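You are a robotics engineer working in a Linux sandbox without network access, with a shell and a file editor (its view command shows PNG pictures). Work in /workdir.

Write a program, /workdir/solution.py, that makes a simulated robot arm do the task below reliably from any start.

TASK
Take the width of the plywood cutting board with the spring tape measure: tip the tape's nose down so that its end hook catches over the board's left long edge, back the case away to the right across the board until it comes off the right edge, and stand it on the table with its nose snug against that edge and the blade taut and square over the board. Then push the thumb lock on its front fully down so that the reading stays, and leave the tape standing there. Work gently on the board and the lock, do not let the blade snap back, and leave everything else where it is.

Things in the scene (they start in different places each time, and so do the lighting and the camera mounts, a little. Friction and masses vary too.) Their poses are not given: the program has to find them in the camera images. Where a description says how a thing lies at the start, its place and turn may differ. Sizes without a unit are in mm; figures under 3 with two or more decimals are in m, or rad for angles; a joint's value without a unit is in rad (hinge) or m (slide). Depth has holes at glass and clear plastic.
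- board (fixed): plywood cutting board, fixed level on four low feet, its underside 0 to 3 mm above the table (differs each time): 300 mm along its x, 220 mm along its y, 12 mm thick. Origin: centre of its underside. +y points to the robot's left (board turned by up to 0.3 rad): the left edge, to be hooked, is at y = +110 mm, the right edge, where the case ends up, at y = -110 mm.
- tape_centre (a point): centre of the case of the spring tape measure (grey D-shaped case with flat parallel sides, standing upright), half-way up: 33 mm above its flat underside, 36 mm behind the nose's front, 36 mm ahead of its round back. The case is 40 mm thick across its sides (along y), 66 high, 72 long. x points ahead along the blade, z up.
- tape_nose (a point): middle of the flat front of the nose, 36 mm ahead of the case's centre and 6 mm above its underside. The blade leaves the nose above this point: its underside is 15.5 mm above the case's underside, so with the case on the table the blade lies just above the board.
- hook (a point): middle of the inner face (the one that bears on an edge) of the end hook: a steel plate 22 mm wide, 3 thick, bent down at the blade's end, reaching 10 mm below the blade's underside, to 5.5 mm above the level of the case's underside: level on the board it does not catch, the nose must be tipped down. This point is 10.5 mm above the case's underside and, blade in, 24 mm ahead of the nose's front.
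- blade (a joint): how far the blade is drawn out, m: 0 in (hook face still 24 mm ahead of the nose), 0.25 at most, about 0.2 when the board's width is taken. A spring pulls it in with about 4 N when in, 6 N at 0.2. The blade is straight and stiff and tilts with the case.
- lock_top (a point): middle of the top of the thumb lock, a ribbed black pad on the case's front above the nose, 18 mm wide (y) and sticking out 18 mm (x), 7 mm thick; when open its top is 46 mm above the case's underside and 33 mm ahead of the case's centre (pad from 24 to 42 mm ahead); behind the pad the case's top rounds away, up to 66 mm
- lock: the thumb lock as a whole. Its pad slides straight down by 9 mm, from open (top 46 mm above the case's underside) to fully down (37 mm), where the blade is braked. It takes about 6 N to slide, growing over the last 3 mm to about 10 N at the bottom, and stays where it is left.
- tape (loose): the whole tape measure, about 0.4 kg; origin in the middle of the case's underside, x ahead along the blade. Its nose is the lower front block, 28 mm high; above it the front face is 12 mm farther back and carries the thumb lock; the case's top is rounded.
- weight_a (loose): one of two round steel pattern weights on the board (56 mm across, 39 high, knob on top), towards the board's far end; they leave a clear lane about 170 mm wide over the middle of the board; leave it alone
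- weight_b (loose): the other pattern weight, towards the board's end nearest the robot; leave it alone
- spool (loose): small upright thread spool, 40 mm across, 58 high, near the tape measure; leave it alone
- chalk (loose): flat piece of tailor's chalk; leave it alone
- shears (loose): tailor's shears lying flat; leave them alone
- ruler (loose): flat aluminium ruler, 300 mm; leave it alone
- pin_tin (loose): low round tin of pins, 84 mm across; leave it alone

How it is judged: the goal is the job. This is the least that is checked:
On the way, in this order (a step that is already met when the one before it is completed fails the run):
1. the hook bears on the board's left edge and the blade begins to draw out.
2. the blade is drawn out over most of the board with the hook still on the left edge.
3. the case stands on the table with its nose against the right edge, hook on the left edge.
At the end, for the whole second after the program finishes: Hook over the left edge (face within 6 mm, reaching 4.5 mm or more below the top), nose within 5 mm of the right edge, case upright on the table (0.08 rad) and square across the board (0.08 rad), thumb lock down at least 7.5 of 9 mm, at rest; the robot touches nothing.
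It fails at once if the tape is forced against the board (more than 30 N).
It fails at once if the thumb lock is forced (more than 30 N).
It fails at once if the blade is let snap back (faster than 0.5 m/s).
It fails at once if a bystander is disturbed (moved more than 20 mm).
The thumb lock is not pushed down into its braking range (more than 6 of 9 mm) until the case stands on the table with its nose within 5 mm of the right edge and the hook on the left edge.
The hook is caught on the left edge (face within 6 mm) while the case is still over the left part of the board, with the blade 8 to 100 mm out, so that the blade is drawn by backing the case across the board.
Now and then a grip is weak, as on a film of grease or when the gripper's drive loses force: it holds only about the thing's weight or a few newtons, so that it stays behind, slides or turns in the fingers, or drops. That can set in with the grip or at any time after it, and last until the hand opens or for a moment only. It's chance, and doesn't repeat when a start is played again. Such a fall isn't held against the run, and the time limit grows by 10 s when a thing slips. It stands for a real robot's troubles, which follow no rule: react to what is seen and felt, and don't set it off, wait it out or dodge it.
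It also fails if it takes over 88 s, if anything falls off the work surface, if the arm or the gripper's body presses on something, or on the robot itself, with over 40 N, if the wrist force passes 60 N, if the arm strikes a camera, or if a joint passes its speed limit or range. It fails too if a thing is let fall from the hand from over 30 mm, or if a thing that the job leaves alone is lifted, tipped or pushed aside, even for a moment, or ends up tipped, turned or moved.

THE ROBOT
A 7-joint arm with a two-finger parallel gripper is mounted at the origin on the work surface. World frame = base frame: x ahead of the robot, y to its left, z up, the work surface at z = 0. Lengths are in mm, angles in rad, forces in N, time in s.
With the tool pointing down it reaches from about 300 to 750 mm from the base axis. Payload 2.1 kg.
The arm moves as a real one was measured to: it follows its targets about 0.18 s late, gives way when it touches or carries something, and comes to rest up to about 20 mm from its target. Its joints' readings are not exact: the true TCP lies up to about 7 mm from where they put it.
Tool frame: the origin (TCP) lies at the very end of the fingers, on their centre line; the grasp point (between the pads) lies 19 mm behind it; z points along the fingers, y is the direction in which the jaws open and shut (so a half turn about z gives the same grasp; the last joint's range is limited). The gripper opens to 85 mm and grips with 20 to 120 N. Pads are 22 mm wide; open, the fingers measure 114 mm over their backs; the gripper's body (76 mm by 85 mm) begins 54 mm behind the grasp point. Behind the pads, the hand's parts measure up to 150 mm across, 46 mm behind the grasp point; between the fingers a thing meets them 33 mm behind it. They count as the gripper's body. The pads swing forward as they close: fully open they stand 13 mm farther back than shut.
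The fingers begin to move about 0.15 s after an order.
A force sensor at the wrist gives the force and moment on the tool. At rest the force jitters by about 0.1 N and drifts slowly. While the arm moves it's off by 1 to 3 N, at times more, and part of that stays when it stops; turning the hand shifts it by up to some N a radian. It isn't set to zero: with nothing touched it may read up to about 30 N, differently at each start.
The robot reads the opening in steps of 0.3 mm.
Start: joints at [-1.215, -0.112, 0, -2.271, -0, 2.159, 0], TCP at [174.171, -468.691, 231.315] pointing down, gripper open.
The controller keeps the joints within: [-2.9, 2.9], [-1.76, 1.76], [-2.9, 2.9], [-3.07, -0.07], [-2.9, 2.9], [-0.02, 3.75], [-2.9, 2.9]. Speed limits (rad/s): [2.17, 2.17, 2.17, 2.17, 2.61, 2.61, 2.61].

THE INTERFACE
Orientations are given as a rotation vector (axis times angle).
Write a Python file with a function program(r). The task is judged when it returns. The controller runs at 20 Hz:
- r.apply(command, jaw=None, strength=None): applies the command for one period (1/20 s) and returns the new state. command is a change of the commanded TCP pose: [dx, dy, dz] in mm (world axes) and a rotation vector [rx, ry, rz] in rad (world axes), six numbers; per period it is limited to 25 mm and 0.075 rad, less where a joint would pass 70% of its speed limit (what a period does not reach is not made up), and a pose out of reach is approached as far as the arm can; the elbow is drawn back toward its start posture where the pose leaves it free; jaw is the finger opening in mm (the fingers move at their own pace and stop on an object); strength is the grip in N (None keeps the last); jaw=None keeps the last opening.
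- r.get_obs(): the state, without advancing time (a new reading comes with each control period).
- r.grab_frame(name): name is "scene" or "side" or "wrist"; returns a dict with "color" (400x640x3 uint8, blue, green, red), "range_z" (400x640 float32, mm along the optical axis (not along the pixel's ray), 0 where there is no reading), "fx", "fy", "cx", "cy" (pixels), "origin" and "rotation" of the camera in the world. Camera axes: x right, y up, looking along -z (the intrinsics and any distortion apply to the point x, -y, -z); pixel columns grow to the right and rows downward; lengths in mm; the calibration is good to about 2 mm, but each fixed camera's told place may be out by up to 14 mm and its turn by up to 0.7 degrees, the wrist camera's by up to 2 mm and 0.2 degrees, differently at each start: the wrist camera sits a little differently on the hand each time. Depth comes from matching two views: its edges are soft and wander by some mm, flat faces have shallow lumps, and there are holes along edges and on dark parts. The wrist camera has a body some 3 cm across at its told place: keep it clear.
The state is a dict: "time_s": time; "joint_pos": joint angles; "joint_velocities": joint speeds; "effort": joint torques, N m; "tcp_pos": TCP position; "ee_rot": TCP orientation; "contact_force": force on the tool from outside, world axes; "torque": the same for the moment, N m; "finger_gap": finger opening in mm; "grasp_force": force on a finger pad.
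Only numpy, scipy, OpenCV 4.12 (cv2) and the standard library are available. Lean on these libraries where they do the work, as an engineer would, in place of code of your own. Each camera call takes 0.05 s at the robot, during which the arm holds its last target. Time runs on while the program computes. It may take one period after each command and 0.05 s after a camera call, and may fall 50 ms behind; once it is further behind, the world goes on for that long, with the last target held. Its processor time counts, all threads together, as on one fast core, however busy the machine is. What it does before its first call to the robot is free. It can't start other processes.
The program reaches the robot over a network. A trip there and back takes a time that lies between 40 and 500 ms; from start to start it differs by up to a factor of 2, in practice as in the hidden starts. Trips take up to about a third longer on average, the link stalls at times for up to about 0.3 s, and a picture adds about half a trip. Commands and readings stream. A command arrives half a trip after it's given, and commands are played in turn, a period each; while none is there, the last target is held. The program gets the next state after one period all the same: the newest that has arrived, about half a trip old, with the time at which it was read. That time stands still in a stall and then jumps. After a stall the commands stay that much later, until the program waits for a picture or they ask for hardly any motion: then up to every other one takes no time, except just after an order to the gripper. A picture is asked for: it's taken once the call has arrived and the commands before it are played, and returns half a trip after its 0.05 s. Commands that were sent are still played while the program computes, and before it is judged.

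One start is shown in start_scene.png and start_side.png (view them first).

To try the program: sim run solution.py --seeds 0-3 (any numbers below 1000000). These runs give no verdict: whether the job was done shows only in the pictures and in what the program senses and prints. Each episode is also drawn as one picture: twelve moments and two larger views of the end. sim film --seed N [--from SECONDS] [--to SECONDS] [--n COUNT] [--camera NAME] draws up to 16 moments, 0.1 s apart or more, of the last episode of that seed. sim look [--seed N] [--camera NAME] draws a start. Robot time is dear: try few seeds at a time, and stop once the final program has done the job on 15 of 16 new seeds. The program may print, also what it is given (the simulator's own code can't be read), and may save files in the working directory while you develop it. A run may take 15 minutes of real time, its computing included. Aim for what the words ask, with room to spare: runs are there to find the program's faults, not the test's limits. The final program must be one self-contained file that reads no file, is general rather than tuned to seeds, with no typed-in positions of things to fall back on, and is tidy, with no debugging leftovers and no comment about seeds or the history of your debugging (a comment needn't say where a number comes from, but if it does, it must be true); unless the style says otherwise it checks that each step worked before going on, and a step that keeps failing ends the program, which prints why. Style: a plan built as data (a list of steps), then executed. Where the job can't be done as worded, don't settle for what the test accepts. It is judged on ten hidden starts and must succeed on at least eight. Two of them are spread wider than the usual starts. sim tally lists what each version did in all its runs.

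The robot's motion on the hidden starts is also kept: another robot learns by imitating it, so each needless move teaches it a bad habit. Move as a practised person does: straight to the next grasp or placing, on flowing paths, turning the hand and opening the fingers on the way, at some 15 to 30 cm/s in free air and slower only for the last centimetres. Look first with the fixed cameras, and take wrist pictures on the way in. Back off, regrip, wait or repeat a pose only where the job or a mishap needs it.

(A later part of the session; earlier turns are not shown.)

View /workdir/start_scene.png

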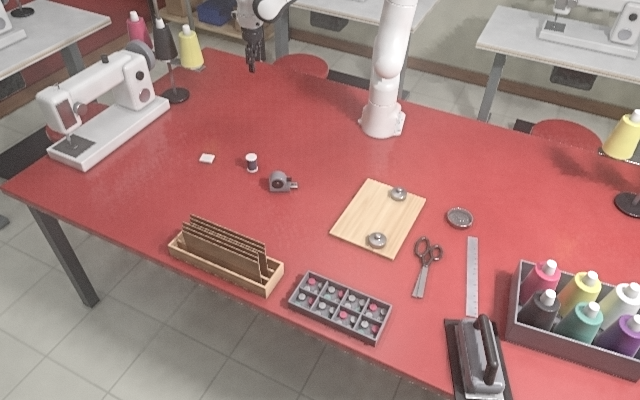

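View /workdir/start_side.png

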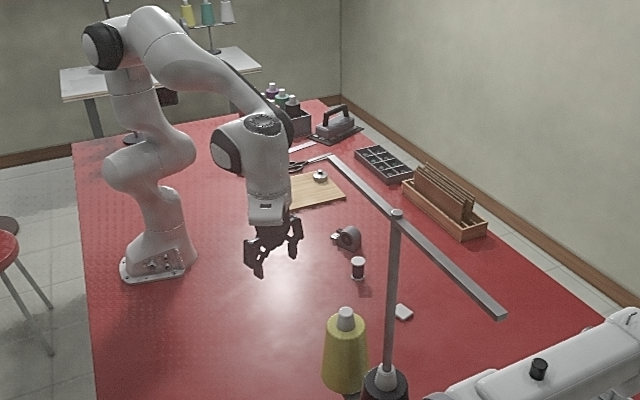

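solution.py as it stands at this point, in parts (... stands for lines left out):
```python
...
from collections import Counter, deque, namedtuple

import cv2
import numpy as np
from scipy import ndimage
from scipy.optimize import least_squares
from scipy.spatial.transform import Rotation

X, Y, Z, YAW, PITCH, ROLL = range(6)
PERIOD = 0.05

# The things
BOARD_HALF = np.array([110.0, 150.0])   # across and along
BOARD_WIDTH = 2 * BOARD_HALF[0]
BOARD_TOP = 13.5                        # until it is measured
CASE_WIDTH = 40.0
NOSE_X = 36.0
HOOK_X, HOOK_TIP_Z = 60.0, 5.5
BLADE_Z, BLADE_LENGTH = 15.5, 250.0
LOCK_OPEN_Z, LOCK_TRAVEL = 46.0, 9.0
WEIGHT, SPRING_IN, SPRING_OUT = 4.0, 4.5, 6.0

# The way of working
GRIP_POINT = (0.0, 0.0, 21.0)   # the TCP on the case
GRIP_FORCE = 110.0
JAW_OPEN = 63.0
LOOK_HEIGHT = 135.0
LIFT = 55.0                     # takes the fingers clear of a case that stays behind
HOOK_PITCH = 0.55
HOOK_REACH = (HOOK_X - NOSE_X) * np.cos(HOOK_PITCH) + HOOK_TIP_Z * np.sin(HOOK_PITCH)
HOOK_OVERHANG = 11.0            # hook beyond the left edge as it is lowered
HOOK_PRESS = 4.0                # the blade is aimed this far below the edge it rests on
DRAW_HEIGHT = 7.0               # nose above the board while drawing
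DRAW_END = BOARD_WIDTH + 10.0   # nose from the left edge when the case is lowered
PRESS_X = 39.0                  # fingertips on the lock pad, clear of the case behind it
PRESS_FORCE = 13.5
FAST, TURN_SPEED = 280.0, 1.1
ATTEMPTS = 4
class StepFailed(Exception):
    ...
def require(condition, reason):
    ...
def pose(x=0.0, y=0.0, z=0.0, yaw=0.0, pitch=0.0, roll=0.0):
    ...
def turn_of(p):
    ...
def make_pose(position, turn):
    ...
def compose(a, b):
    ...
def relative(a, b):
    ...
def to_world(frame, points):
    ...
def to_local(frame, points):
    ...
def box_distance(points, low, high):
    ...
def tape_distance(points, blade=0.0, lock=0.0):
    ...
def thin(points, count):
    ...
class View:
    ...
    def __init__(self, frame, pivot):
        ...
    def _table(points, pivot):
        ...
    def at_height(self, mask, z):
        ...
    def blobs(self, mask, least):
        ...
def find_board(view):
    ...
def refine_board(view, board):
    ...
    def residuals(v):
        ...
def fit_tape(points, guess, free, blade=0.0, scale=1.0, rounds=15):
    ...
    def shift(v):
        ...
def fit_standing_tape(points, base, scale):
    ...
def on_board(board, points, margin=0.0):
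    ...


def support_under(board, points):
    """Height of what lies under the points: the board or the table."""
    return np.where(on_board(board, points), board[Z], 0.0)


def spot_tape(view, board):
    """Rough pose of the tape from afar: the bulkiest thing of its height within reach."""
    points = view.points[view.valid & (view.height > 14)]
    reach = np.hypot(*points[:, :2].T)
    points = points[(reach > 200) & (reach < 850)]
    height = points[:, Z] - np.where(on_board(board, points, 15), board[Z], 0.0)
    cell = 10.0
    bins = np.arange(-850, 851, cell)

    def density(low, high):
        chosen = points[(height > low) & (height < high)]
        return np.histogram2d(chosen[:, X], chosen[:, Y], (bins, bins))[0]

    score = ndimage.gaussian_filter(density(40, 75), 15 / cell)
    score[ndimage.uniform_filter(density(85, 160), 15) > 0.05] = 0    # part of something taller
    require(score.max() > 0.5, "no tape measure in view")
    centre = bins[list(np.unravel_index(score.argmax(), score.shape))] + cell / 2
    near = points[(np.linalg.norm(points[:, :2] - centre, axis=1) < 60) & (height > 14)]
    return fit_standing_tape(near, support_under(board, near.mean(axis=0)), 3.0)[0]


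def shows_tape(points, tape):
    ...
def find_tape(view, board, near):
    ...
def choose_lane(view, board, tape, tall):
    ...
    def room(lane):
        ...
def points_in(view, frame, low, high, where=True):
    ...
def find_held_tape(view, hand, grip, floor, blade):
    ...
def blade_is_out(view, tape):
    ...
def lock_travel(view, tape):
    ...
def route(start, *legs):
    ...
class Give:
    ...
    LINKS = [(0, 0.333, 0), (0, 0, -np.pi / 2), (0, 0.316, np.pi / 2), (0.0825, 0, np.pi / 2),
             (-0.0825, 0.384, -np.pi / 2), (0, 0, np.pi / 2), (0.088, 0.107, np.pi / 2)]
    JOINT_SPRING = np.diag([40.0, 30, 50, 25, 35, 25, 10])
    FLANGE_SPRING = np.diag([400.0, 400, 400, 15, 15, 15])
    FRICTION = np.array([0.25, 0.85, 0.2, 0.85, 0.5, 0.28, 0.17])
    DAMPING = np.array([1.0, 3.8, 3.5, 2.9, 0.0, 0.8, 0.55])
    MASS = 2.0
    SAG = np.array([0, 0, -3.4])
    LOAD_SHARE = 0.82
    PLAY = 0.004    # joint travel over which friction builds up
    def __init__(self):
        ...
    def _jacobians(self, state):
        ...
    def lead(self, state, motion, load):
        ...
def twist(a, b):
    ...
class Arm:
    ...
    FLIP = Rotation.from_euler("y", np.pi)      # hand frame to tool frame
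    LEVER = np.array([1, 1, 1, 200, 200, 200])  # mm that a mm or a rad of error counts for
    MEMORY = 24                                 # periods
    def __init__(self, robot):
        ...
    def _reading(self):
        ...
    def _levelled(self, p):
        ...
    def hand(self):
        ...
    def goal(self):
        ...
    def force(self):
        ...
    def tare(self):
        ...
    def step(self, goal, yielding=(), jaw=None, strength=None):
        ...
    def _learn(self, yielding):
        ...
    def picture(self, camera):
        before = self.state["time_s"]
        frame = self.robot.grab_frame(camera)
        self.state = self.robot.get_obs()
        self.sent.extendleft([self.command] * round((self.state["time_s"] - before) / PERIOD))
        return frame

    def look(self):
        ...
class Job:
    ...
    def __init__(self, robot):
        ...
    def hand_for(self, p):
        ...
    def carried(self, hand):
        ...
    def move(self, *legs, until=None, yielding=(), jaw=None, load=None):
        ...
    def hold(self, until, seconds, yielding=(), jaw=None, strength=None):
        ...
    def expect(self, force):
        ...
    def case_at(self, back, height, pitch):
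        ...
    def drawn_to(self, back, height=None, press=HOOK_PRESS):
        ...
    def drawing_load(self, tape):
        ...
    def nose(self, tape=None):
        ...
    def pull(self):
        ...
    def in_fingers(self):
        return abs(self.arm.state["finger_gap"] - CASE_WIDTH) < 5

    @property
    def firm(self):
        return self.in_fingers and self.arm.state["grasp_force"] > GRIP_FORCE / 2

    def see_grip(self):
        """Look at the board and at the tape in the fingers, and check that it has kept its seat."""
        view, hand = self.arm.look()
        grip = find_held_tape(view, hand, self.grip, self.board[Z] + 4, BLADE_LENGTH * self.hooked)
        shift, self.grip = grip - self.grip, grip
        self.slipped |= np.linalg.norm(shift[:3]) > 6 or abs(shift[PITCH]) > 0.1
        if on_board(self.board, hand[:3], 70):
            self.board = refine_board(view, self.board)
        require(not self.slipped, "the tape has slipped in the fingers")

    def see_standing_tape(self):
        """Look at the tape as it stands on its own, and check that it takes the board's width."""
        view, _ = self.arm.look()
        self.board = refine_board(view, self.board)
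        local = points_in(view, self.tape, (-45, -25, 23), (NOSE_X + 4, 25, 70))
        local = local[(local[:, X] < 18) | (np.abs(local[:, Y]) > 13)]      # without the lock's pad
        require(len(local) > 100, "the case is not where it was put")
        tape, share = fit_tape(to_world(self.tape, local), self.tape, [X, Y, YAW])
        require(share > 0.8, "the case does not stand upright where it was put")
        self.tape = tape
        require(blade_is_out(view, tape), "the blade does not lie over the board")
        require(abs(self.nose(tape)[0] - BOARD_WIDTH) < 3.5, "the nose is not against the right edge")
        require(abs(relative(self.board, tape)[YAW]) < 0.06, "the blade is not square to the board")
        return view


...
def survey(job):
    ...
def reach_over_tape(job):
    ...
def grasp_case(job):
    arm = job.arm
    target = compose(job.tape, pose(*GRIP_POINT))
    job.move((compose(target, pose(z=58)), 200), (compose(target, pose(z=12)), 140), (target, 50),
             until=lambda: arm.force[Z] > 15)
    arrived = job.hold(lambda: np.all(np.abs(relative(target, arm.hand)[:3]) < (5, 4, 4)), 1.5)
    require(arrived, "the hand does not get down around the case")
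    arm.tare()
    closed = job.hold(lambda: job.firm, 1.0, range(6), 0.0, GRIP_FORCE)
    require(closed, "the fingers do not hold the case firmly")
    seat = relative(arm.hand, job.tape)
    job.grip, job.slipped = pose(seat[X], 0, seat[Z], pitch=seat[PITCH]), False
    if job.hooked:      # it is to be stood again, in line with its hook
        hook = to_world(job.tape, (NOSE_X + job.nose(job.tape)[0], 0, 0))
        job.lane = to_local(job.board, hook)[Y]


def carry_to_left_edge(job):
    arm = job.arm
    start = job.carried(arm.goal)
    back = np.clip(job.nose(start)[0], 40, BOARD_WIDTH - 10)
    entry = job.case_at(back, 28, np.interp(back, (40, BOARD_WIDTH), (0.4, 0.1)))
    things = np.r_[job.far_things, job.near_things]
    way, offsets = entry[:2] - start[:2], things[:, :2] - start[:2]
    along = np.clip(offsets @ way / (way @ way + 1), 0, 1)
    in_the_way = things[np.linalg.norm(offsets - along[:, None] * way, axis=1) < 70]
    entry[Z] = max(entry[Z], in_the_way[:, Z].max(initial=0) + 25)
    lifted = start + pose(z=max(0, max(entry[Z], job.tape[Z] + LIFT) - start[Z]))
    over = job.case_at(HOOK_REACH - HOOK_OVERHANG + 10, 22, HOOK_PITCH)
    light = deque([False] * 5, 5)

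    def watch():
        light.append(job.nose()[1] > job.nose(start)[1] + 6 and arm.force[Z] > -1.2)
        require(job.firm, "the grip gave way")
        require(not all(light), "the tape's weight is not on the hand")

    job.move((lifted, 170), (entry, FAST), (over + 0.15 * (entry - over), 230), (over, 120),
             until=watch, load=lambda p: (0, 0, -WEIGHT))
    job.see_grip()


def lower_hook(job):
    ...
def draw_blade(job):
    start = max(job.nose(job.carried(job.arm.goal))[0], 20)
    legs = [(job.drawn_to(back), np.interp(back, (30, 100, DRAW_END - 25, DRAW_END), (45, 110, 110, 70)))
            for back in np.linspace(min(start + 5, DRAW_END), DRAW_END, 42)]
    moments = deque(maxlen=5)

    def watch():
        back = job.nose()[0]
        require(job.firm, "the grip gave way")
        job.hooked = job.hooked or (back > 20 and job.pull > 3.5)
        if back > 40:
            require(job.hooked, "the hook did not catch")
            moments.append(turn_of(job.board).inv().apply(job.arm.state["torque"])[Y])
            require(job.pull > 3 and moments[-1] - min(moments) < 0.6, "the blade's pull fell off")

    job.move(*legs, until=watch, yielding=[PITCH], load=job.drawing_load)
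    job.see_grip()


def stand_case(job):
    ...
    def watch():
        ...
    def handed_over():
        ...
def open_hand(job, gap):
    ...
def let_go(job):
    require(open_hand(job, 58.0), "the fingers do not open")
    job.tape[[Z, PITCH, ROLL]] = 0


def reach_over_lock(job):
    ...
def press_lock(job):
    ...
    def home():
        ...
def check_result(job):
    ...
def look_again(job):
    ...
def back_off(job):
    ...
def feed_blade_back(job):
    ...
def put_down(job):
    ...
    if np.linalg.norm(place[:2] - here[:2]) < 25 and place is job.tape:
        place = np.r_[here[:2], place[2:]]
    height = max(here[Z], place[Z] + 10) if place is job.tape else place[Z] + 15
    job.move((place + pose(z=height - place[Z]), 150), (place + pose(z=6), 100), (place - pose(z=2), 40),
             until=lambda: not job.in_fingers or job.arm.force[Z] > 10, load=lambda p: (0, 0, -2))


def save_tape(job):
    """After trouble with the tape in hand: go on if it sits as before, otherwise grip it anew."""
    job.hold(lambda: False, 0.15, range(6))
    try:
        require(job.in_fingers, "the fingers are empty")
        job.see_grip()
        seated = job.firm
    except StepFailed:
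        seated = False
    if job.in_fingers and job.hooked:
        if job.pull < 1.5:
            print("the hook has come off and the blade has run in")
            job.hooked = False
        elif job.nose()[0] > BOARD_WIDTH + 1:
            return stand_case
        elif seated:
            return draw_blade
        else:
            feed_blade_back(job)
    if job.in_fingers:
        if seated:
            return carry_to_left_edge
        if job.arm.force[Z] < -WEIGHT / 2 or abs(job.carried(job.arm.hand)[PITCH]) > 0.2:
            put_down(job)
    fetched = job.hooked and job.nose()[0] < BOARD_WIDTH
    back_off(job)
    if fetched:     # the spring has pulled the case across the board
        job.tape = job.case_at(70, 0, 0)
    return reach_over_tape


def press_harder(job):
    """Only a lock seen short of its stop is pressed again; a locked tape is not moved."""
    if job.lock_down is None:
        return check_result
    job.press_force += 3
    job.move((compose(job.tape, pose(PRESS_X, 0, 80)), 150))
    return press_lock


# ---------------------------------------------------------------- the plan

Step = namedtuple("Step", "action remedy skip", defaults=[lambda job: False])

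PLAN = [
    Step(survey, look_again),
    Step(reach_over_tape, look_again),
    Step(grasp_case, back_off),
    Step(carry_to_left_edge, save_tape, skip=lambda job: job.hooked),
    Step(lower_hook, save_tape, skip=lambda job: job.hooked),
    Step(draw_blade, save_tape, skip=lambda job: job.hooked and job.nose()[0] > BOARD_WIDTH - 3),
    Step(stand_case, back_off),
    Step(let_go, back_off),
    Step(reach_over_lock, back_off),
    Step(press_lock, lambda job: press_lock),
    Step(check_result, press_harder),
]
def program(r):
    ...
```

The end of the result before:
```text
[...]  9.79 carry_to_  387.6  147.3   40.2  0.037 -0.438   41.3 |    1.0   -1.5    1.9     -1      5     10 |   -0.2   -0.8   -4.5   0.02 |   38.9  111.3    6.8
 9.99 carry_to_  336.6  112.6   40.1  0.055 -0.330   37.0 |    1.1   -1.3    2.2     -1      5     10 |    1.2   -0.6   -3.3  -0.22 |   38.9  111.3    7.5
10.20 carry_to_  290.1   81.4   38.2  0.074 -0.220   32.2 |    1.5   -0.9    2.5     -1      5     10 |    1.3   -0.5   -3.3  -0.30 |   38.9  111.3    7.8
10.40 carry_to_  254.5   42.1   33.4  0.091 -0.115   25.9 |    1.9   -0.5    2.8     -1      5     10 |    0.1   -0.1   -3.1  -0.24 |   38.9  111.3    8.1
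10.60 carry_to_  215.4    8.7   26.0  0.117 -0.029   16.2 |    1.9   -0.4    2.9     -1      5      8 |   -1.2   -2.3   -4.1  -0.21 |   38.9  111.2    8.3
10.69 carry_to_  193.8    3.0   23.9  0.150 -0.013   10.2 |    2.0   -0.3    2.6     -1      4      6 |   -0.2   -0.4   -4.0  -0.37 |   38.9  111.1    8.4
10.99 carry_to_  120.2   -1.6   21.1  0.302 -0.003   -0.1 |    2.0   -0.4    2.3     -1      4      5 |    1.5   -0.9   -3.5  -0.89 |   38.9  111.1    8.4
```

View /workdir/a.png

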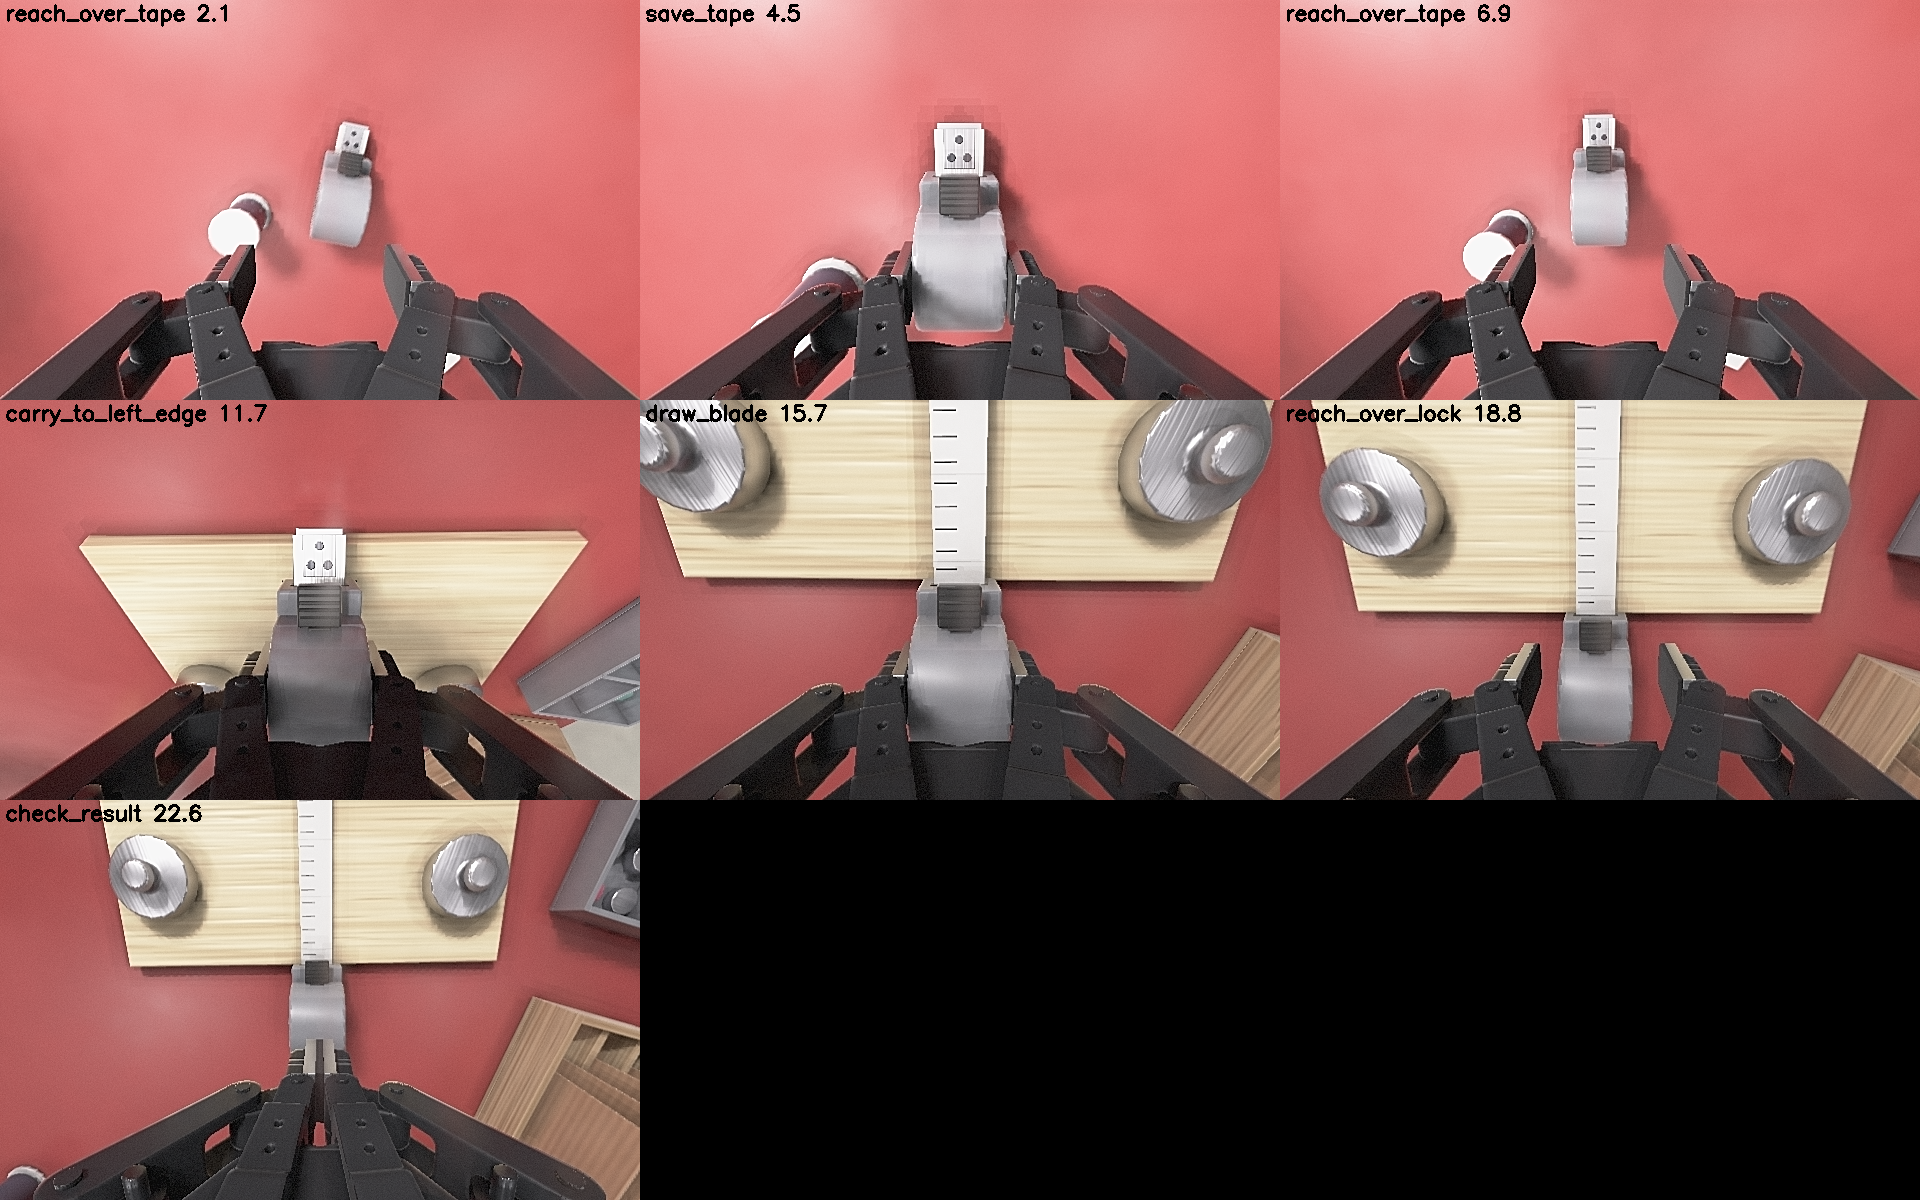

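```bash
cd /workdir; python3 - <<'E'
s=open('solution.py').read()
s=s.replace('''    job.move((compose(target, pose(z=58)), 200), (compose(target, pose(z=12)), 140), (target, 50),
             until=lambda: arm.force[Z] > 15)
''','''    beside = to_local(job.tape, job.near_things)
    room = np.abs(beside[(np.abs(beside[:, X]) < 25) & (beside[:, Z] > 18), Y]).min(initial=100)
    jaw = np.clip(2 * (room - FINGER_THICKNESS - 8), JAW_NARROW, JAW_OPEN)
    above = relative(target, arm.goal)[Z]
    legs = [(compose(target, pose(z=z)), speed) for z, speed in ((58, 200), (12, 140)) if z < above]
    job.move(*legs, (target, 50), until=lambda: arm.force[Z] > 15, jaw=jaw)
''').replace("JAW_OPEN = 63.0\n","JAW_OPEN, JAW_NARROW = 63.0, 55.0\nFINGER_THICKNESS = 14.5\n").replace("open_hand(job, 58.0)","open_hand(job, JAW_NARROW)")
s=s.replace('''        self.sent.extendleft([self.command] * round((self.state["time_s"] - before) / PERIOD))
''','''        periods = round((self.state["time_s"] - before) / PERIOD)
        self.sent.extendleft([self.command] * periods)
        self.forces.extend([self.state["contact_force"]] * periods)
''')
a=s.index("    def see_grip"); b=s.index("    def see_standing_tape")
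s=s[:a]+'''    def see_grip(self):
        """Look at how the tape sits in the fingers, and at the board if the hand is over it."""
        view, hand = self.arm.look()
        grip = find_held_tape(view, hand, self.grip, self.board[Z] + 4, BLADE_LENGTH * self.hooked)
        shift, self.grip = grip - self.grip, grip
        self.slipped |= np.linalg.norm(shift[:3]) > 6 or abs(shift[PITCH]) > 0.1
        if on_board(self.board, hand[:3], 70):
            self.board = refine_board(view, self.board)
        return compose(hand, grip)

'''+s[b:]
s=s.replace("    job.see_grip()\n\n","    job.see_grip()\n    require(not job.slipped, \"the tape has slipped in the fingers\")\n\n")
a=s.index("def save_tape"); b=s.index("def press_harder")
s=s[:a]+'''def save_tape(job):
    """After trouble with the tape in hand: go on if it sits as before, otherwise grip it anew."""
    job.hold(lambda: False, 0.15, ALL_AXES)
    try:
        tape = job.see_grip() if job.in_fingers else None
    except StepFailed as failure:
        print(failure)
        tape = None
    seated = tape is not None and job.firm and not job.slipped

    if job.in_fingers and job.hooked:
        if job.pull < 1.5:
            print("the hook has come off and the blade has run in")
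            job.hooked = False
        elif job.nose()[0] > BOARD_WIDTH + 1:
            return stand_case
        elif seated:
            return draw_blade
        else:
            feed_blade_back(job)
            tape = job.carried(job.arm.goal)

    if job.in_fingers:
        if seated:
            return carry_to_left_edge
        if tape is not None and stands(job.board, tape):
            open_hand(job, JAW_NARROW)
            job.tape = pose(tape[X], tape[Y], support_under(job.board, tape[:3]), tape[YAW])
            return grasp_case
        if tape is not None or job.arm.force[Z] < -WEIGHT / 2:
            put_down(job)

    fetched = job.hooked and job.nose()[0] < BOARD_WIDTH
    back_off(job)
    if fetched:     # the spring has pulled the case across the board
        job.tape = job.case_at(70, 0, 0)
    return reach_over_tape


'''+s[b:]
s=s.replace('''def spot_tape(''','''def stands(board, tape):
    return abs(tape[Z] - support_under(board, tape[:3])) < 3 and abs(tape[PITCH]) < 0.08


def spot_tape(''')
s=s.replace("X, Y, Z, YAW, PITCH, ROLL = range(6)","X, Y, Z, YAW, PITCH, ROLL = ALL_AXES = range(6)")
h,t=s.split("PERIOD = 0.05",1); s=h+"PERIOD = 0.05"+t.replace("range(6)","ALL_AXES")
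open('solution.py','w').write(s)
E
cat solution.py
```

```text
"""Take the width of the cutting board with the spring tape measure, and lock the reading.

Lengths are in mm, angles in rad, forces in N. A pose is (x, y, z, yaw, pitch, roll) of a frame
with x ahead and z up; positive pitch tips the nose down. The hand's frame lies at the TCP, with
x towards the wrist camera. The job is the list PLAN at the end of the file.
"""
from collections import Counter, deque, namedtuple

import cv2
import numpy as np
from scipy import ndimage
from scipy.optimize import least_squares
from scipy.spatial.transform import Rotation

X, Y, Z, YAW, PITCH, ROLL = ALL_AXES = range(6)
PERIOD = 0.05

# The things
BOARD_HALF = np.array([110.0, 150.0])   # across and along
BOARD_WIDTH = 2 * BOARD_HALF[0]
BOARD_TOP = 13.5                        # until it is measured
CASE_WIDTH = 40.0
NOSE_X = 36.0
HOOK_X, HOOK_TIP_Z = 60.0, 5.5
BLADE_Z, BLADE_LENGTH = 15.5, 250.0
LOCK_OPEN_Z, LOCK_TRAVEL = 46.0, 9.0
WEIGHT, SPRING_IN, SPRING_OUT = 4.0, 4.5, 6.0

# The way of working
GRIP_POINT = (0.0, 0.0, 21.0)   # the TCP on the case
GRIP_FORCE = 110.0
JAW_OPEN, JAW_NARROW = 63.0, 55.0
FINGER_THICKNESS = 14.5
LOOK_HEIGHT = 135.0
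LIFT = 55.0                     # takes the fingers clear of a case that stays behind
HOOK_PITCH = 0.55
HOOK_REACH = (HOOK_X - NOSE_X) * np.cos(HOOK_PITCH) + HOOK_TIP_Z * np.sin(HOOK_PITCH)
HOOK_OVERHANG = 11.0            # hook beyond the left edge as it is lowered
HOOK_PRESS = 4.0                # the blade is aimed this far below the edge it rests on
DRAW_HEIGHT = 7.0               # nose above the board while drawing
DRAW_END = BOARD_WIDTH + 10.0   # nose from the left edge when the case is lowered
PRESS_X = 39.0                  # fingertips on the lock pad, clear of the case behind it
PRESS_FORCE = 13.5
FAST, TURN_SPEED = 280.0, 1.1
ATTEMPTS = 4


class StepFailed(Exception):
    """A step did not work; the message says why."""


def require(condition, reason):
    if not condition:
        raise StepFailed(reason)


# ---------------------------------------------------------------- geometry

def pose(x=0.0, y=0.0, z=0.0, yaw=0.0, pitch=0.0, roll=0.0):
    return np.array([x, y, z, yaw, pitch, roll], float)


def turn_of(p):
    return Rotation.from_euler("ZYX", p[3:])


def make_pose(position, turn):
    """The yaw is kept on the branch that the last joint can reach."""
    yaw, pitch, roll = turn.as_euler("ZYX")
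    azimuth = np.arctan2(position[Y], position[X])
    return pose(*position, azimuth + (yaw - azimuth) % (2 * np.pi), pitch, roll)


def compose(a, b):
    return make_pose(to_world(a, b[:3]), turn_of(a) * turn_of(b))


def relative(a, b):
    """Pose b in the frame a."""
    return pose(*to_local(a, b[:3]), *(turn_of(a).inv() * turn_of(b)).as_euler("ZYX"))


def to_world(frame, points):
    return np.asarray(points, float) @ turn_of(frame).as_matrix().T + frame[:3]


def to_local(frame, points):
    return (points - frame[:3]) @ turn_of(frame).as_matrix()


def box_distance(points, low, high):
    """Signed distance to an axis-aligned box."""
    q = np.maximum(np.subtract(low, points), np.subtract(points, high))
    return np.linalg.norm(np.maximum(q, 0), axis=-1) + np.minimum(q.max(axis=-1), 0)


def tape_distance(points, blade=0.0, lock=0.0):
    """Signed distance to the tape measure, in its own frame."""
    radial = np.hypot(points[:, X] + 6, points[:, Z] - 36)
    drum = box_distance(np.c_[radial, points[:, Y]], (-30, -20), (30, 20))
    hook = HOOK_X + blade
    boxes = np.array([[(-6, -20, 0), (24, 20, 36)],
                      [(-30, -20, 0), (NOSE_X, 20, 28)],
                      [(24, -9, LOCK_OPEN_Z - lock - 7), (42, 9, LOCK_OPEN_Z - lock)],
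                      [(NOSE_X, -10, BLADE_Z), (hook, 10, 16.5)],
                      [(hook - 24, -11, BLADE_Z), (hook + 3, 11, 18.2)],
                      [(hook, -11, HOOK_TIP_Z), (hook + 3, 11, 18.2)]])
    return np.minimum(drum, box_distance(points[:, None], boxes[:, 0], boxes[:, 1]).min(axis=1))


# ---------------------------------------------------------------- seeing

def thin(points, count):
    return points[::max(1, len(points) // count)]


class View:
    """A picture as a point cloud, turned about `pivot` so that the table is the plane z = 0."""

    def __init__(self, frame, pivot):
        depth = cv2.medianBlur(frame["range_z"], 3)
        rows, columns = np.indices(depth.shape, np.float32)
        rays = np.dstack([(columns - frame["cx"]) / frame["fx"],
                          (frame["cy"] - rows) / frame["fy"], -np.ones_like(depth)])
        camera = Rotation.from_rotvec(frame["rotation"])
        in_camera = (rays * depth[..., None]).astype(np.float32)
        blue, green, red = cv2.split(frame["color"].astype(np.float32))
        self.valid = depth > 0
        self.wood = (green > 1.08 * blue) & (red >= green) & (red < 1.4 * green)
        self.grey = (red < 1.15 * green) & ~self.wood
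        self.smooth = cv2.morphologyEx(depth, cv2.MORPH_GRADIENT, np.ones((3, 3))) < 0.03 * depth

        sample = in_camera[::6, ::6][(self.valid & ~self.wood)[::6, ::6]]
        self.tilt, self.table_z = self._table(camera.apply(sample) + frame["origin"], pivot)
        self.origin = self.tilt.apply(frame["origin"] - pivot) + pivot - (0, 0, self.table_z)
        self.points = cv2.transform(in_camera, np.c_[(self.tilt * camera).as_matrix(), self.origin])
        self.height = self.points[..., Z]

    @staticmethod
    def _table(points, pivot):
        points = points[(np.abs(points[:, Z]) < 45) & (np.hypot(*points[:, :2].T) < 850)]
        require(len(points) > 100, "the table is not in view")
        design = np.c_[points[:, :2] - pivot[:2], np.ones(len(points))]
        plane = np.array([0, 0, np.median(points[:, Z])])
        for band in (12, 6, 4, 3):
            near = np.abs(design @ plane - points[:, Z]) < band
            plane = np.linalg.lstsq(design[near], points[near, Z], rcond=None)[0]
        tilt = Rotation.align_vectors([[0, 0, 1]], [[-plane[0], -plane[1], 1]])[0]
        return tilt, pivot[Z] + tilt.apply([0, 0, plane[2] - pivot[Z]])[Z]

    def at_height(self, mask, z):
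        """Where the rays of the masked pixels cross the level z."""
        rays = self.points[mask] - self.origin
        return self.origin + rays * ((z - self.origin[Z]) / rays[:, Z:])

    def blobs(self, mask, least):
        """The connected parts of a mask with at least so many pixels, as masks."""
        _, labels, stats, _ = cv2.connectedComponentsWithStats((mask & self.valid).astype(np.uint8))
        return [labels == i for i in range(1, len(stats)) if stats[i, cv2.CC_STAT_AREA] >= least]


def find_board(view):
    """The board's frame: centre of its top, x across it towards the left edge."""
    candidates = []
    low_wood = (view.wood & (view.height > 3) & (view.height < 28)).astype(np.uint8)
    for blob in view.blobs(cv2.morphologyEx(low_wood, cv2.MORPH_OPEN, np.ones((5, 5))) > 0, 1000):
        outline = view.at_height(blob, BOARD_TOP)[:, :2].astype(np.float32)
        centre, size, angle = cv2.minAreaRect(outline)
        across = np.radians(angle) + (np.pi / 2 if size[0] > size[1] else 0)
        misfit = np.abs(np.sort(size) - 2 * BOARD_HALF).sum()
        candidates.append((misfit, pose(*centre, BOARD_TOP, across % np.pi)))
    require(candidates, "no board in view")
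    misfit, board = min(candidates, key=lambda c: c[0])
    require(misfit < 80, "nothing in view has the board's size")
    return board


def refine_board(view, board):
    """Fit the board's outline to the steps between its top and the table."""
    on_top = view.valid & view.wood & (view.height > 8) & (view.height < 20)
    require(on_top.sum() > 2000, "the board is not in view")
    top = float(np.median(view.height[on_top]))
    raised = (view.height > top / 2).astype(np.uint8)
    foreign = (~view.valid | (view.height > top + 4) | (view.height < -4)).astype(np.uint8)
    step = ((cv2.morphologyEx(raised, cv2.MORPH_GRADIENT, np.ones((3, 3))) > 0)
            & (cv2.dilate(foreign, np.ones((9, 9))) == 0)
            & (cv2.dilate(on_top.astype(np.uint8), np.ones((13, 13))) > 0))
    # A step pixel shows the top's outline, or the middle of a side face turned to the camera.
    edge = thin(np.stack([view.at_height(step, top), view.at_height(step, top / 2)], axis=1), 500)
    require(len(edge) > 50, "the board's edges are not in view")

    def residuals(v):
        local = to_local(pose(v[0], v[1], top, v[2]), edge)[..., :2]
        return np.r_[box_distance(local, -BOARD_HALF, BOARD_HALF).min(axis=1), 0.1 * (v[:2] - board[:2])]

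    v = board[[X, Y, YAW]]
    for scale in (8.0, 1.0):
        fit = least_squares(residuals, v, loss="cauchy", f_scale=scale, x_scale=(1, 1, 0.01),
                            max_nfev=12)
        v = fit.x
    require(np.median(np.abs(fit.fun)) < 2, "the board's outline does not fit")
    return pose(v[0], v[1], top, v[2])


def fit_tape(points, guess, free, blade=0.0, scale=1.0, rounds=15):
    """Move the guess along its own `free` axes onto the points: (pose, share of points on it)."""
    local = to_local(guess, thin(points, 300))

    def shift(v):
        p = pose()
        p[free] = v
        return p

    fit = least_squares(lambda v: tape_distance(to_local(shift(v), local), blade),
                        np.zeros(len(free)), loss="soft_l1", f_scale=scale, ftol=1e-3,
                        x_scale=np.array([10, 10, 10, 0.3, 0.3, 0.3])[free], max_nfev=rounds)
    return compose(guess, shift(fit.x)), float(np.mean(np.abs(fit.fun) < 2 * scale))


def fit_standing_tape(points, base, scale):
    """The upright tape on the level `base` that best explains the points, whatever its heading."""
    crown = points[points[:, Z] > np.percentile(points[:, Z], 70)].mean(axis=0)
    sample = thin(points, 150)
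    guesses = [pose(crown[X] + 4 * np.cos(yaw), crown[Y] + 4 * np.sin(yaw), base, yaw)
               for yaw in np.linspace(0, 2 * np.pi, 16, endpoint=False)]
    guesses.sort(key=lambda g: np.abs(tape_distance(to_local(g, sample))).mean())
    return max((fit_tape(points, g, [X, Y, YAW], scale=scale, rounds=8) for g in guesses[:3]),
               key=lambda fit: fit[1])


def on_board(board, points, margin=0.0):
    return box_distance(to_local(board, points)[..., :2], -BOARD_HALF, BOARD_HALF) < margin


def support_under(board, points):
    """Height of what lies under the points: the board or the table."""
    return np.where(on_board(board, points), board[Z], 0.0)


def stands(board, tape):
    return abs(tape[Z] - support_under(board, tape[:3])) < 3 and abs(tape[PITCH]) < 0.08


def spot_tape(view, board):
    """Rough pose of the tape from afar: the bulkiest thing of its height within reach."""
    points = view.points[view.valid & (view.height > 14)]
    reach = np.hypot(*points[:, :2].T)
    points = points[(reach > 200) & (reach < 850)]
    height = points[:, Z] - np.where(on_board(board, points, 15), board[Z], 0.0)
    cell = 10.0
    bins = np.arange(-850, 851, cell)

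    def density(low, high):
        chosen = points[(height > low) & (height < high)]
        return np.histogram2d(chosen[:, X], chosen[:, Y], (bins, bins))[0]

    score = ndimage.gaussian_filter(density(40, 75), 15 / cell)
    score[ndimage.uniform_filter(density(85, 160), 15) > 0.05] = 0    # part of something taller
    require(score.max() > 0.5, "no tape measure in view")
    centre = bins[list(np.unravel_index(score.argmax(), score.shape))] + cell / 2
    near = points[(np.linalg.norm(points[:, :2] - centre, axis=1) < 60) & (height > 14)]
    return fit_standing_tape(near, support_under(board, near.mean(axis=0)), 3.0)[0]


def shows_tape(points, tape):
    """Whether the crown of the case, the lock's pad and the nose are all among the points."""
    local = to_local(tape, points)
    parts = [((-16, -15, 61), (0, 15, 69)), ((28, -8, 34), (42, 8, 49)), ((26, -21, 25), (37, 21, 31))]
    return all(np.sum(box_distance(local, *part) < 0) > 10 for part in parts)


def find_tape(view, board, near):
    """Exact pose of the tape from close by, trying the things nearest to `near` first."""
    things = [view.points[blob & view.smooth]
              for blob in view.blobs((view.height > 17) & (view.height < 88), 800)]
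    things = [p for p in things if np.sum(p[:, Z] > 56) > 150]
    things.sort(key=lambda p: np.linalg.norm(p[:, :2].mean(axis=0) - near[:2]))
    for points in things[:3]:
        crown = points[points[:, Z] > points[:, Z].max() - 12].mean(axis=0)
        points = points[np.linalg.norm(points[:, :2] - crown[:2], axis=1) < 72]
        tape, share = fit_standing_tape(points, support_under(board, crown), 1.0)
        if share < 0.9:     # it may lean on the board's edge
            tape, share = fit_tape(points, tape, list(ALL_AXES), rounds=30)
        if share > 0.85 and np.abs(tape[[PITCH, ROLL]]).max() < 0.6 and shows_tape(points, tape):
            return tape
    raise StepFailed("no upright tape measure under the hand")


def choose_lane(view, board, tape, tall):
    """The lane nearest the board's middle that leaves the case and the fingers room to land."""
    flat = view.at_height(view.valid & view.grey & (np.abs(view.height) < 12), 4.0)
    flat = flat[~on_board(board, flat, 12) & (np.linalg.norm(flat[:, :2] - tape[:2], axis=1) > 90)]
    nose = BOARD_WIDTH / 2 - DRAW_END
    needs = [(np.r_[flat, tall], nose - 2 * NOSE_X, CASE_WIDTH / 2),
             (tall[~on_board(board, tall, 25)], nose - NOSE_X - 15, 50.0)]

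    def room(lane):
        return min(box_distance(to_local(board, points)[:, :2], (rear, lane - half),
                                (-BOARD_WIDTH / 2, lane + half)).min(initial=25)
                   for points, rear, half in needs)

    return max(sorted(np.arange(-30.0, 31, 5), key=abs), key=room)


def points_in(view, frame, low, high, where=True):
    """The view's points inside a box of the frame, in that frame."""
    local = to_local(frame, view.points[::2, ::2][(view.valid & view.smooth & where)[::2, ::2]])
    return local[np.all((local > low) & (local < high), axis=1)]


def find_held_tape(view, hand, grip, floor, blade):
    """Pose of the tape in the hand's frame, sought first at `grip`, then wherever it may slide."""
    points = points_in(view, hand, (-45, -15, -70), (150, 15, 49))
    points = points[to_world(hand, points)[:, Z] > floor]
    require(len(points) > 200, "the tape is not in the hand")
    found, share = fit_tape(points, grip, [X, Z, PITCH], blade)
    if share < 0.85:
        sample = thin(points, 100)
        guesses = [grip + pose(x, 0, z, pitch=pitch)
                   for x in (-15, 0, 15, 30) for z in (0, -15, -30) for pitch in (-0.6, -0.3, 0, 0.3)]
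        guesses.sort(key=lambda g: np.abs(tape_distance(to_local(g, sample), blade)).mean())
        found, share = max((fit_tape(points, g, [X, Z, PITCH], blade) for g in guesses[:3]),
                           key=lambda fit: fit[1])
    require(share > 0.7, "the tape is not where the fingers can hold it")
    return pose(found[X], 0, found[Z], pitch=found[PITCH])
< truncated lines 326-552 >
...edge, over the top."""
        nose = compose(self.board, pose(BOARD_WIDTH / 2 - back, self.lane, height, pitch=pitch))
        return compose(nose, pose(-NOSE_X))

    def drawn_to(self, back, height=None, press=HOOK_PRESS):
        """The same, tipped so that the blade rests on the left edge."""
        if height is None:
            height = np.interp(back, (30, 75), (0, DRAW_HEIGHT))
        rise = min(1, (BLADE_Z + press) / np.hypot(back - 3, height))
        return self.case_at(back, height, min(HOOK_PITCH, np.arctan2(height, back - 3) + np.arcsin(rise)))

    def drawing_load(self, tape):
        pull = np.interp(self.nose(tape)[0], (20, 26, DRAW_END), (0, SPRING_IN, SPRING_OUT))
        return pull, 0, 1.5 - WEIGHT

    def nose(self, tape=None):
        """(back from the left edge, height over the top) of the nose's lower edge."""
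        tape = self.carried(self.arm.hand) if tape is None else tape
        x, _, z = to_local(self.board, to_world(tape, (NOSE_X, 0, 0)))
        return BOARD_WIDTH / 2 - x, z

    @property
    def pull(self):
        """Force on the hand towards the left edge."""
        return turn_of(self.board).inv().apply(self.arm.force)[X]

    @property
    def in_fingers(self):
        return abs(self.arm.state["finger_gap"] - CASE_WIDTH) < 5

    @property
    def firm(self):
        return self.in_fingers and self.arm.state["grasp_force"] > GRIP_FORCE / 2

    def see_grip(self):
        """Look at how the tape sits in the fingers, and at the board if the hand is over it."""
        view, hand = self.arm.look()
        grip = find_held_tape(view, hand, self.grip, self.board[Z] + 4, BLADE_LENGTH * self.hooked)
        shift, self.grip = grip - self.grip, grip
        self.slipped |= np.linalg.norm(shift[:3]) > 6 or abs(shift[PITCH]) > 0.1
        if on_board(self.board, hand[:3], 70):
            self.board = refine_board(view, self.board)
        return compose(hand, grip)

    def see_standing_tape(self):
        """Look at the tape as it stands on its own, and check that it takes the board's width."""
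        view, _ = self.arm.look()
        self.board = refine_board(view, self.board)
        local = points_in(view, self.tape, (-45, -25, 23), (NOSE_X + 4, 25, 70))
        local = local[(local[:, X] < 18) | (np.abs(local[:, Y]) > 13)]      # without the lock's pad
        require(len(local) > 100, "the case is not where it was put")
        tape, share = fit_tape(to_world(self.tape, local), self.tape, [X, Y, YAW])
        require(share > 0.8, "the case does not stand upright where it was put")
        self.tape = tape
        require(blade_is_out(view, tape), "the blade does not lie over the board")
        require(abs(self.nose(tape)[0] - BOARD_WIDTH) < 3.5, "the nose is not against the right edge")
        require(abs(relative(self.board, tape)[YAW]) < 0.06, "the blade is not square to the board")
        return view


# ---------------------------------------------------------------- the steps

def survey(job):
    frame = job.arm.picture("scene")
    view = View(frame, frame["origin"])
    first = job.board is None
    if first:
        job.board = find_board(view)
    job.tape = spot_tape(view, job.board)
    if first:
        tall = view.points[view.valid & (view.height > 32) & (view.height < 100)]
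        tall = tall[np.linalg.norm(tall[:, :2] - job.tape[:2], axis=1) > 65]
        job.far_things = tall
        job.lane = choose_lane(view, job.board, job.tape, tall)


def reach_over_tape(job):
    above = compose(job.tape * (1, 1, 0, 1, 0, 0), pose(-15, 0, LOOK_HEIGHT))
    job.move((above, FAST), jaw=JAW_OPEN)
    view, _ = job.arm.look()
    job.tape = find_tape(view, job.board, job.tape)
    job.hooked = job.hooked and blade_is_out(view, job.tape)
    things = points_in(view, pose(), (-1000, -1000, 5), (1000, 1000, 100))[::3]
    job.near_things = things[tape_distance(to_local(job.tape, things)) > 10]


def grasp_case(job):
    arm = job.arm
    target = compose(job.tape, pose(*GRIP_POINT))
    beside = to_local(job.tape, job.near_things)
    room = np.abs(beside[(np.abs(beside[:, X]) < 25) & (beside[:, Z] > 18), Y]).min(initial=100)
    jaw = np.clip(2 * (room - FINGER_THICKNESS - 8), JAW_NARROW, JAW_OPEN)
    above = relative(target, arm.goal)[Z]
    legs = [(compose(target, pose(z=z)), speed) for z, speed in ((58, 200), (12, 140)) if z < above]
    job.move(*legs, (target, 50), until=lambda: arm.force[Z] > 15, jaw=jaw)
    arrived = job.hold(lambda: np.all(np.abs(relative(target, arm.hand)[:3]) < (5, 4, 4)), 1.5)
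    require(arrived, "the hand does not get down around the case")
    arm.tare()
    closed = job.hold(lambda: job.firm, 1.0, ALL_AXES, 0.0, GRIP_FORCE)
    require(closed, "the fingers do not hold the case firmly")
    seat = relative(arm.hand, job.tape)
    job.grip, job.slipped = pose(seat[X], 0, seat[Z], pitch=seat[PITCH]), False
    if job.hooked:      # it is to be stood again, in line with its hook
        hook = to_world(job.tape, (NOSE_X + job.nose(job.tape)[0], 0, 0))
        job.lane = to_local(job.board, hook)[Y]


def carry_to_left_edge(job):
    arm = job.arm
    start = job.carried(arm.goal)
    back = np.clip(job.nose(start)[0], 40, BOARD_WIDTH - 10)
    entry = job.case_at(back, 28, np.interp(back, (40, BOARD_WIDTH), (0.4, 0.1)))
    things = np.r_[job.far_things, job.near_things]
    way, offsets = entry[:2] - start[:2], things[:, :2] - start[:2]
    along = np.clip(offsets @ way / (way @ way + 1), 0, 1)
    in_the_way = things[np.linalg.norm(offsets - along[:, None] * way, axis=1) < 70]
    entry[Z] = max(entry[Z], in_the_way[:, Z].max(initial=0) + 25)
    lifted = start + pose(z=max(0, max(entry[Z], job.tape[Z] + LIFT) - start[Z]))
    over = job.case_at(HOOK_REACH - HOOK_OVERHANG + 10, 22, HOOK_PITCH)
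    light = deque([False] * 5, 5)

    def watch():
        light.append(job.nose()[1] > job.nose(start)[1] + 6 and arm.force[Z] > -1.2)
        require(job.firm, "the grip gave way")
        require(not all(light), "the tape's weight is not on the hand")

    job.move((lifted, 170), (entry, FAST), (over + 0.15 * (entry - over), 230), (over, 120),
             until=watch, load=lambda p: (0, 0, -WEIGHT))
    job.see_grip()
    require(not job.slipped, "the tape has slipped in the fingers")


def lower_hook(job):
    back = HOOK_REACH - HOOK_OVERHANG
    job.move((job.case_at(back, 9, HOOK_PITCH), 90), (job.case_at(back, -0.5, HOOK_PITCH), 40),
             until=lambda: require(job.firm, "the grip gave way"))
    down = job.hold(lambda: job.nose()[1] < 3 and 2 < job.nose()[0] < HOOK_REACH - 3, 1.5)
    require(down, "the hook did not come down beyond the left edge")


def draw_blade(job):
    start = max(job.nose(job.carried(job.arm.goal))[0], 20)
    legs = [(job.drawn_to(back), np.interp(back, (30, 100, DRAW_END - 25, DRAW_END), (45, 110, 110, 70)))
            for back in np.linspace(min(start + 5, DRAW_END), DRAW_END, 42)]
    moments = deque(maxlen=5)

    def watch():
        back = job.nose()[0]
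        require(job.firm, "the grip gave way")
        job.hooked = job.hooked or (back > 20 and job.pull > 3.5)
        if back > 40:
            require(job.hooked, "the hook did not catch")
            moments.append(turn_of(job.board).inv().apply(job.arm.state["torque"])[Y])
            require(job.pull > 3 and moments[-1] - min(moments) < 0.6, "the blade's pull fell off")

    job.move(*legs, until=watch, yielding=[PITCH], load=job.drawing_load)
    job.see_grip()
    require(not job.slipped, "the tape has slipped in the fingers")


def stand_case(job):
    arm = job.arm
    table = -job.board[Z]
    height = min(job.nose(job.carried(arm.goal))[1], 3)

    def watch():
        require(job.in_fingers, "the case left the fingers")
        require(np.linalg.norm(arm.force) < 16, "something is in the case's way")

    job.move((job.drawn_to(DRAW_END, height), 60), (job.drawn_to(DRAW_END - 1, table + 5), 60),
             (job.drawn_to(BOARD_WIDTH + 4, table + 2, 2), 40),
             (job.drawn_to(BOARD_WIDTH - 1, table - 1, 0), 25),
             until=watch, yielding=[PITCH], load=job.drawing_load)
    load = np.array([SPRING_OUT, 0, 1.5 - WEIGHT])

    def handed_over():
        """Ease off until the edge takes the spring's pull and the table the weight."""
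        watch()
        pulling = job.pull > 2.5 or job.nose()[0] > BOARD_WIDTH + 3
        hanging = arm.force[Z] < -1 or job.nose()[1] > table + 3
        load[:] += (-0.7 * pulling, 0, 0.6 * hanging)
        job.expect(load)
        return not pulling and not hanging

    require(job.hold(handed_over, 1.0, ALL_AXES), "the case does not come to rest at the right edge")


def open_hand(job, gap):
    job.tape, job.grip = job.carried(job.arm.hand), None
    job.expect((0, 0, 0))
    return job.hold(lambda: job.arm.state["finger_gap"] > CASE_WIDTH + 2, 1.0, ALL_AXES, gap)


def let_go(job):
    require(open_hand(job, JAW_NARROW), "the fingers do not open")
    job.tape[[Z, PITCH, ROLL]] = 0


def reach_over_lock(job):
    job.move((compose(job.tape, pose(PRESS_X, 0, 64)), 150))
    job.see_standing_tape()


def press_lock(job):
    arm = job.arm
    pad = compose(job.tape, pose(PRESS_X, 0, LOCK_OPEN_Z))
    job.move((pad + pose(z=12), 80), jaw=0.0)
    aligned = job.hold(lambda: arm.state["finger_gap"] < 20
                       and np.all(np.abs(relative(pad, arm.hand)[:2]) < 2.5), 2.0)
    require(aligned, "the fingertips do not come over the lock")
    arm.tare()
    job.move((pad + pose(z=3), 50), (pad - pose(z=LOCK_TRAVEL), 25), yielding=ALL_AXES,
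             until=lambda: arm.force[Z] > job.press_force,
             load=lambda p: (0, 0, np.interp(pad[Z] - p[Z], (0, 2, 6, LOCK_TRAVEL), (0, 6, 6, 11))))

    def home():
        arm.load[Z] += 0.7
        return arm.force[Z] > job.press_force

    job.hold(home, 1.2, ALL_AXES)
    job.move((pad + pose(z=35), 160), (compose(pad, pose(-40, 0, 75)), 200),
             yielding=ALL_AXES, load=lambda p: (0, 0, 0))


def check_result(job):
    job.lock_down = None
    job.lock_down = lock_travel(job.see_standing_tape(), job.tape)
    require(job.lock_down > LOCK_TRAVEL - 1, "the lock is only %.1f mm down" % job.lock_down)
    print("done: nose %.1f mm from the right edge, %.3f rad off square, lock %.1f mm down"
          % (job.nose(job.tape)[0] - BOARD_WIDTH, relative(job.board, job.tape)[YAW], job.lock_down))


# ---------------------------------------------------------------- mishaps
# A remedy gets the hand out of trouble and returns the step to go on with.

def look_again(job):
    return survey


def back_off(job):
    """Open the fingers and rise clear, to find the tape anew."""
    if job.grip is not None:
        open_hand(job, JAW_OPEN)
    here = job.arm.goal
    job.move((here + pose(z=max(0, 90 - here[Z])), 180), jaw=JAW_OPEN, load=lambda p: (0, 0, 0))
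    return reach_over_tape


def feed_blade_back(job):
    """Follow the spring to the left edge, so that the blade runs in slowly."""
    start = job.nose(job.carried(job.arm.goal))[0]
    legs = [(job.drawn_to(back), np.interp(back, (30, 100), (50, 110)))
            for back in np.linspace(max(start - 5, 15), 15, 30)]
    job.move(*legs, until=lambda: not job.in_fingers, yielding=[PITCH], load=job.drawing_load)
    job.hooked = False


def put_down(job):
    """Stand the tape in the lane or where it was picked up, whichever is nearer."""
    here = job.carried(job.arm.goal)
    in_lane = job.case_at(np.clip(job.nose(here)[0], 45, BOARD_WIDTH - 85), 0, 0)
    place = min(in_lane, job.tape, key=lambda p: np.linalg.norm(p[:2] - here[:2]))
    if np.linalg.norm(place[:2] - here[:2]) < 25 and place is job.tape:
        place = np.r_[here[:2], place[2:]]
    height = max(here[Z], place[Z] + 10) if place is job.tape else place[Z] + 15
    job.move((place + pose(z=height - place[Z]), 150), (place + pose(z=6), 100), (place - pose(z=2), 40),
             until=lambda: not job.in_fingers or job.arm.force[Z] > 10, load=lambda p: (0, 0, -2))


def save_tape(job):
    """After trouble with the tape in hand: go on if it sits as before, otherwise grip it anew."""
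    job.hold(lambda: False, 0.15, ALL_AXES)
    try:
        tape = job.see_grip() if job.in_fingers else None
    except StepFailed as failure:
        print(failure)
        tape = None
    seated = tape is not None and job.firm and not job.slipped

    if job.in_fingers and job.hooked:
        if job.pull < 1.5:
            print("the hook has come off and the blade has run in")
            job.hooked = False
        elif job.nose()[0] > BOARD_WIDTH + 1:
            return stand_case
        elif seated:
            return draw_blade
        else:
            feed_blade_back(job)
            tape = job.carried(job.arm.goal)

    if job.in_fingers:
        if seated:
            return carry_to_left_edge
        if tape is not None and stands(job.board, tape):
            open_hand(job, JAW_NARROW)
            job.tape = pose(tape[X], tape[Y], support_under(job.board, tape[:3]), tape[YAW])
            return grasp_case
        if tape is not None or job.arm.force[Z] < -WEIGHT / 2:
            put_down(job)

    fetched = job.hooked and job.nose()[0] < BOARD_WIDTH
    back_off(job)
    if fetched:     # the spring has pulled the case across the board
        job.tape = job.case_at(70, 0, 0)
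    return reach_over_tape


def press_harder(job):
    """Only a lock seen short of its stop is pressed again; a locked tape is not moved."""
    if job.lock_down is None:
        return check_result
    job.press_force += 3
    job.move((compose(job.tape, pose(PRESS_X, 0, 80)), 150))
    return press_lock


# ---------------------------------------------------------------- the plan

Step = namedtuple("Step", "action remedy skip", defaults=[lambda job: False])

PLAN = [
    Step(survey, look_again),
    Step(reach_over_tape, look_again),
    Step(grasp_case, back_off),
    Step(carry_to_left_edge, save_tape, skip=lambda job: job.hooked),
    Step(lower_hook, save_tape, skip=lambda job: job.hooked),
    Step(draw_blade, save_tape, skip=lambda job: job.hooked and job.nose()[0] > BOARD_WIDTH - 3),
    Step(stand_case, back_off),
    Step(let_go, back_off),
    Step(reach_over_lock, back_off),
    Step(press_lock, lambda job: press_lock),
    Step(check_result, press_harder),
]


def program(r):
    job = Job(r)
    actions = [step.action for step in PLAN]
    failures = Counter()
    index = 0
    while index < len(PLAN):
        step = PLAN[index]
        try:
            if not step.skip(job):
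                step.action(job)
            index += 1
        except StepFailed as failure:
            failures[index] += 1
            print("%.1f s, %s: %s" % (job.arm.state["time_s"], step.action.__name__, failure))
            if failures[index] == ATTEMPTS:
                print("giving up: this step keeps failing")
                return
            index = actions.index(step.remedy(job))
```

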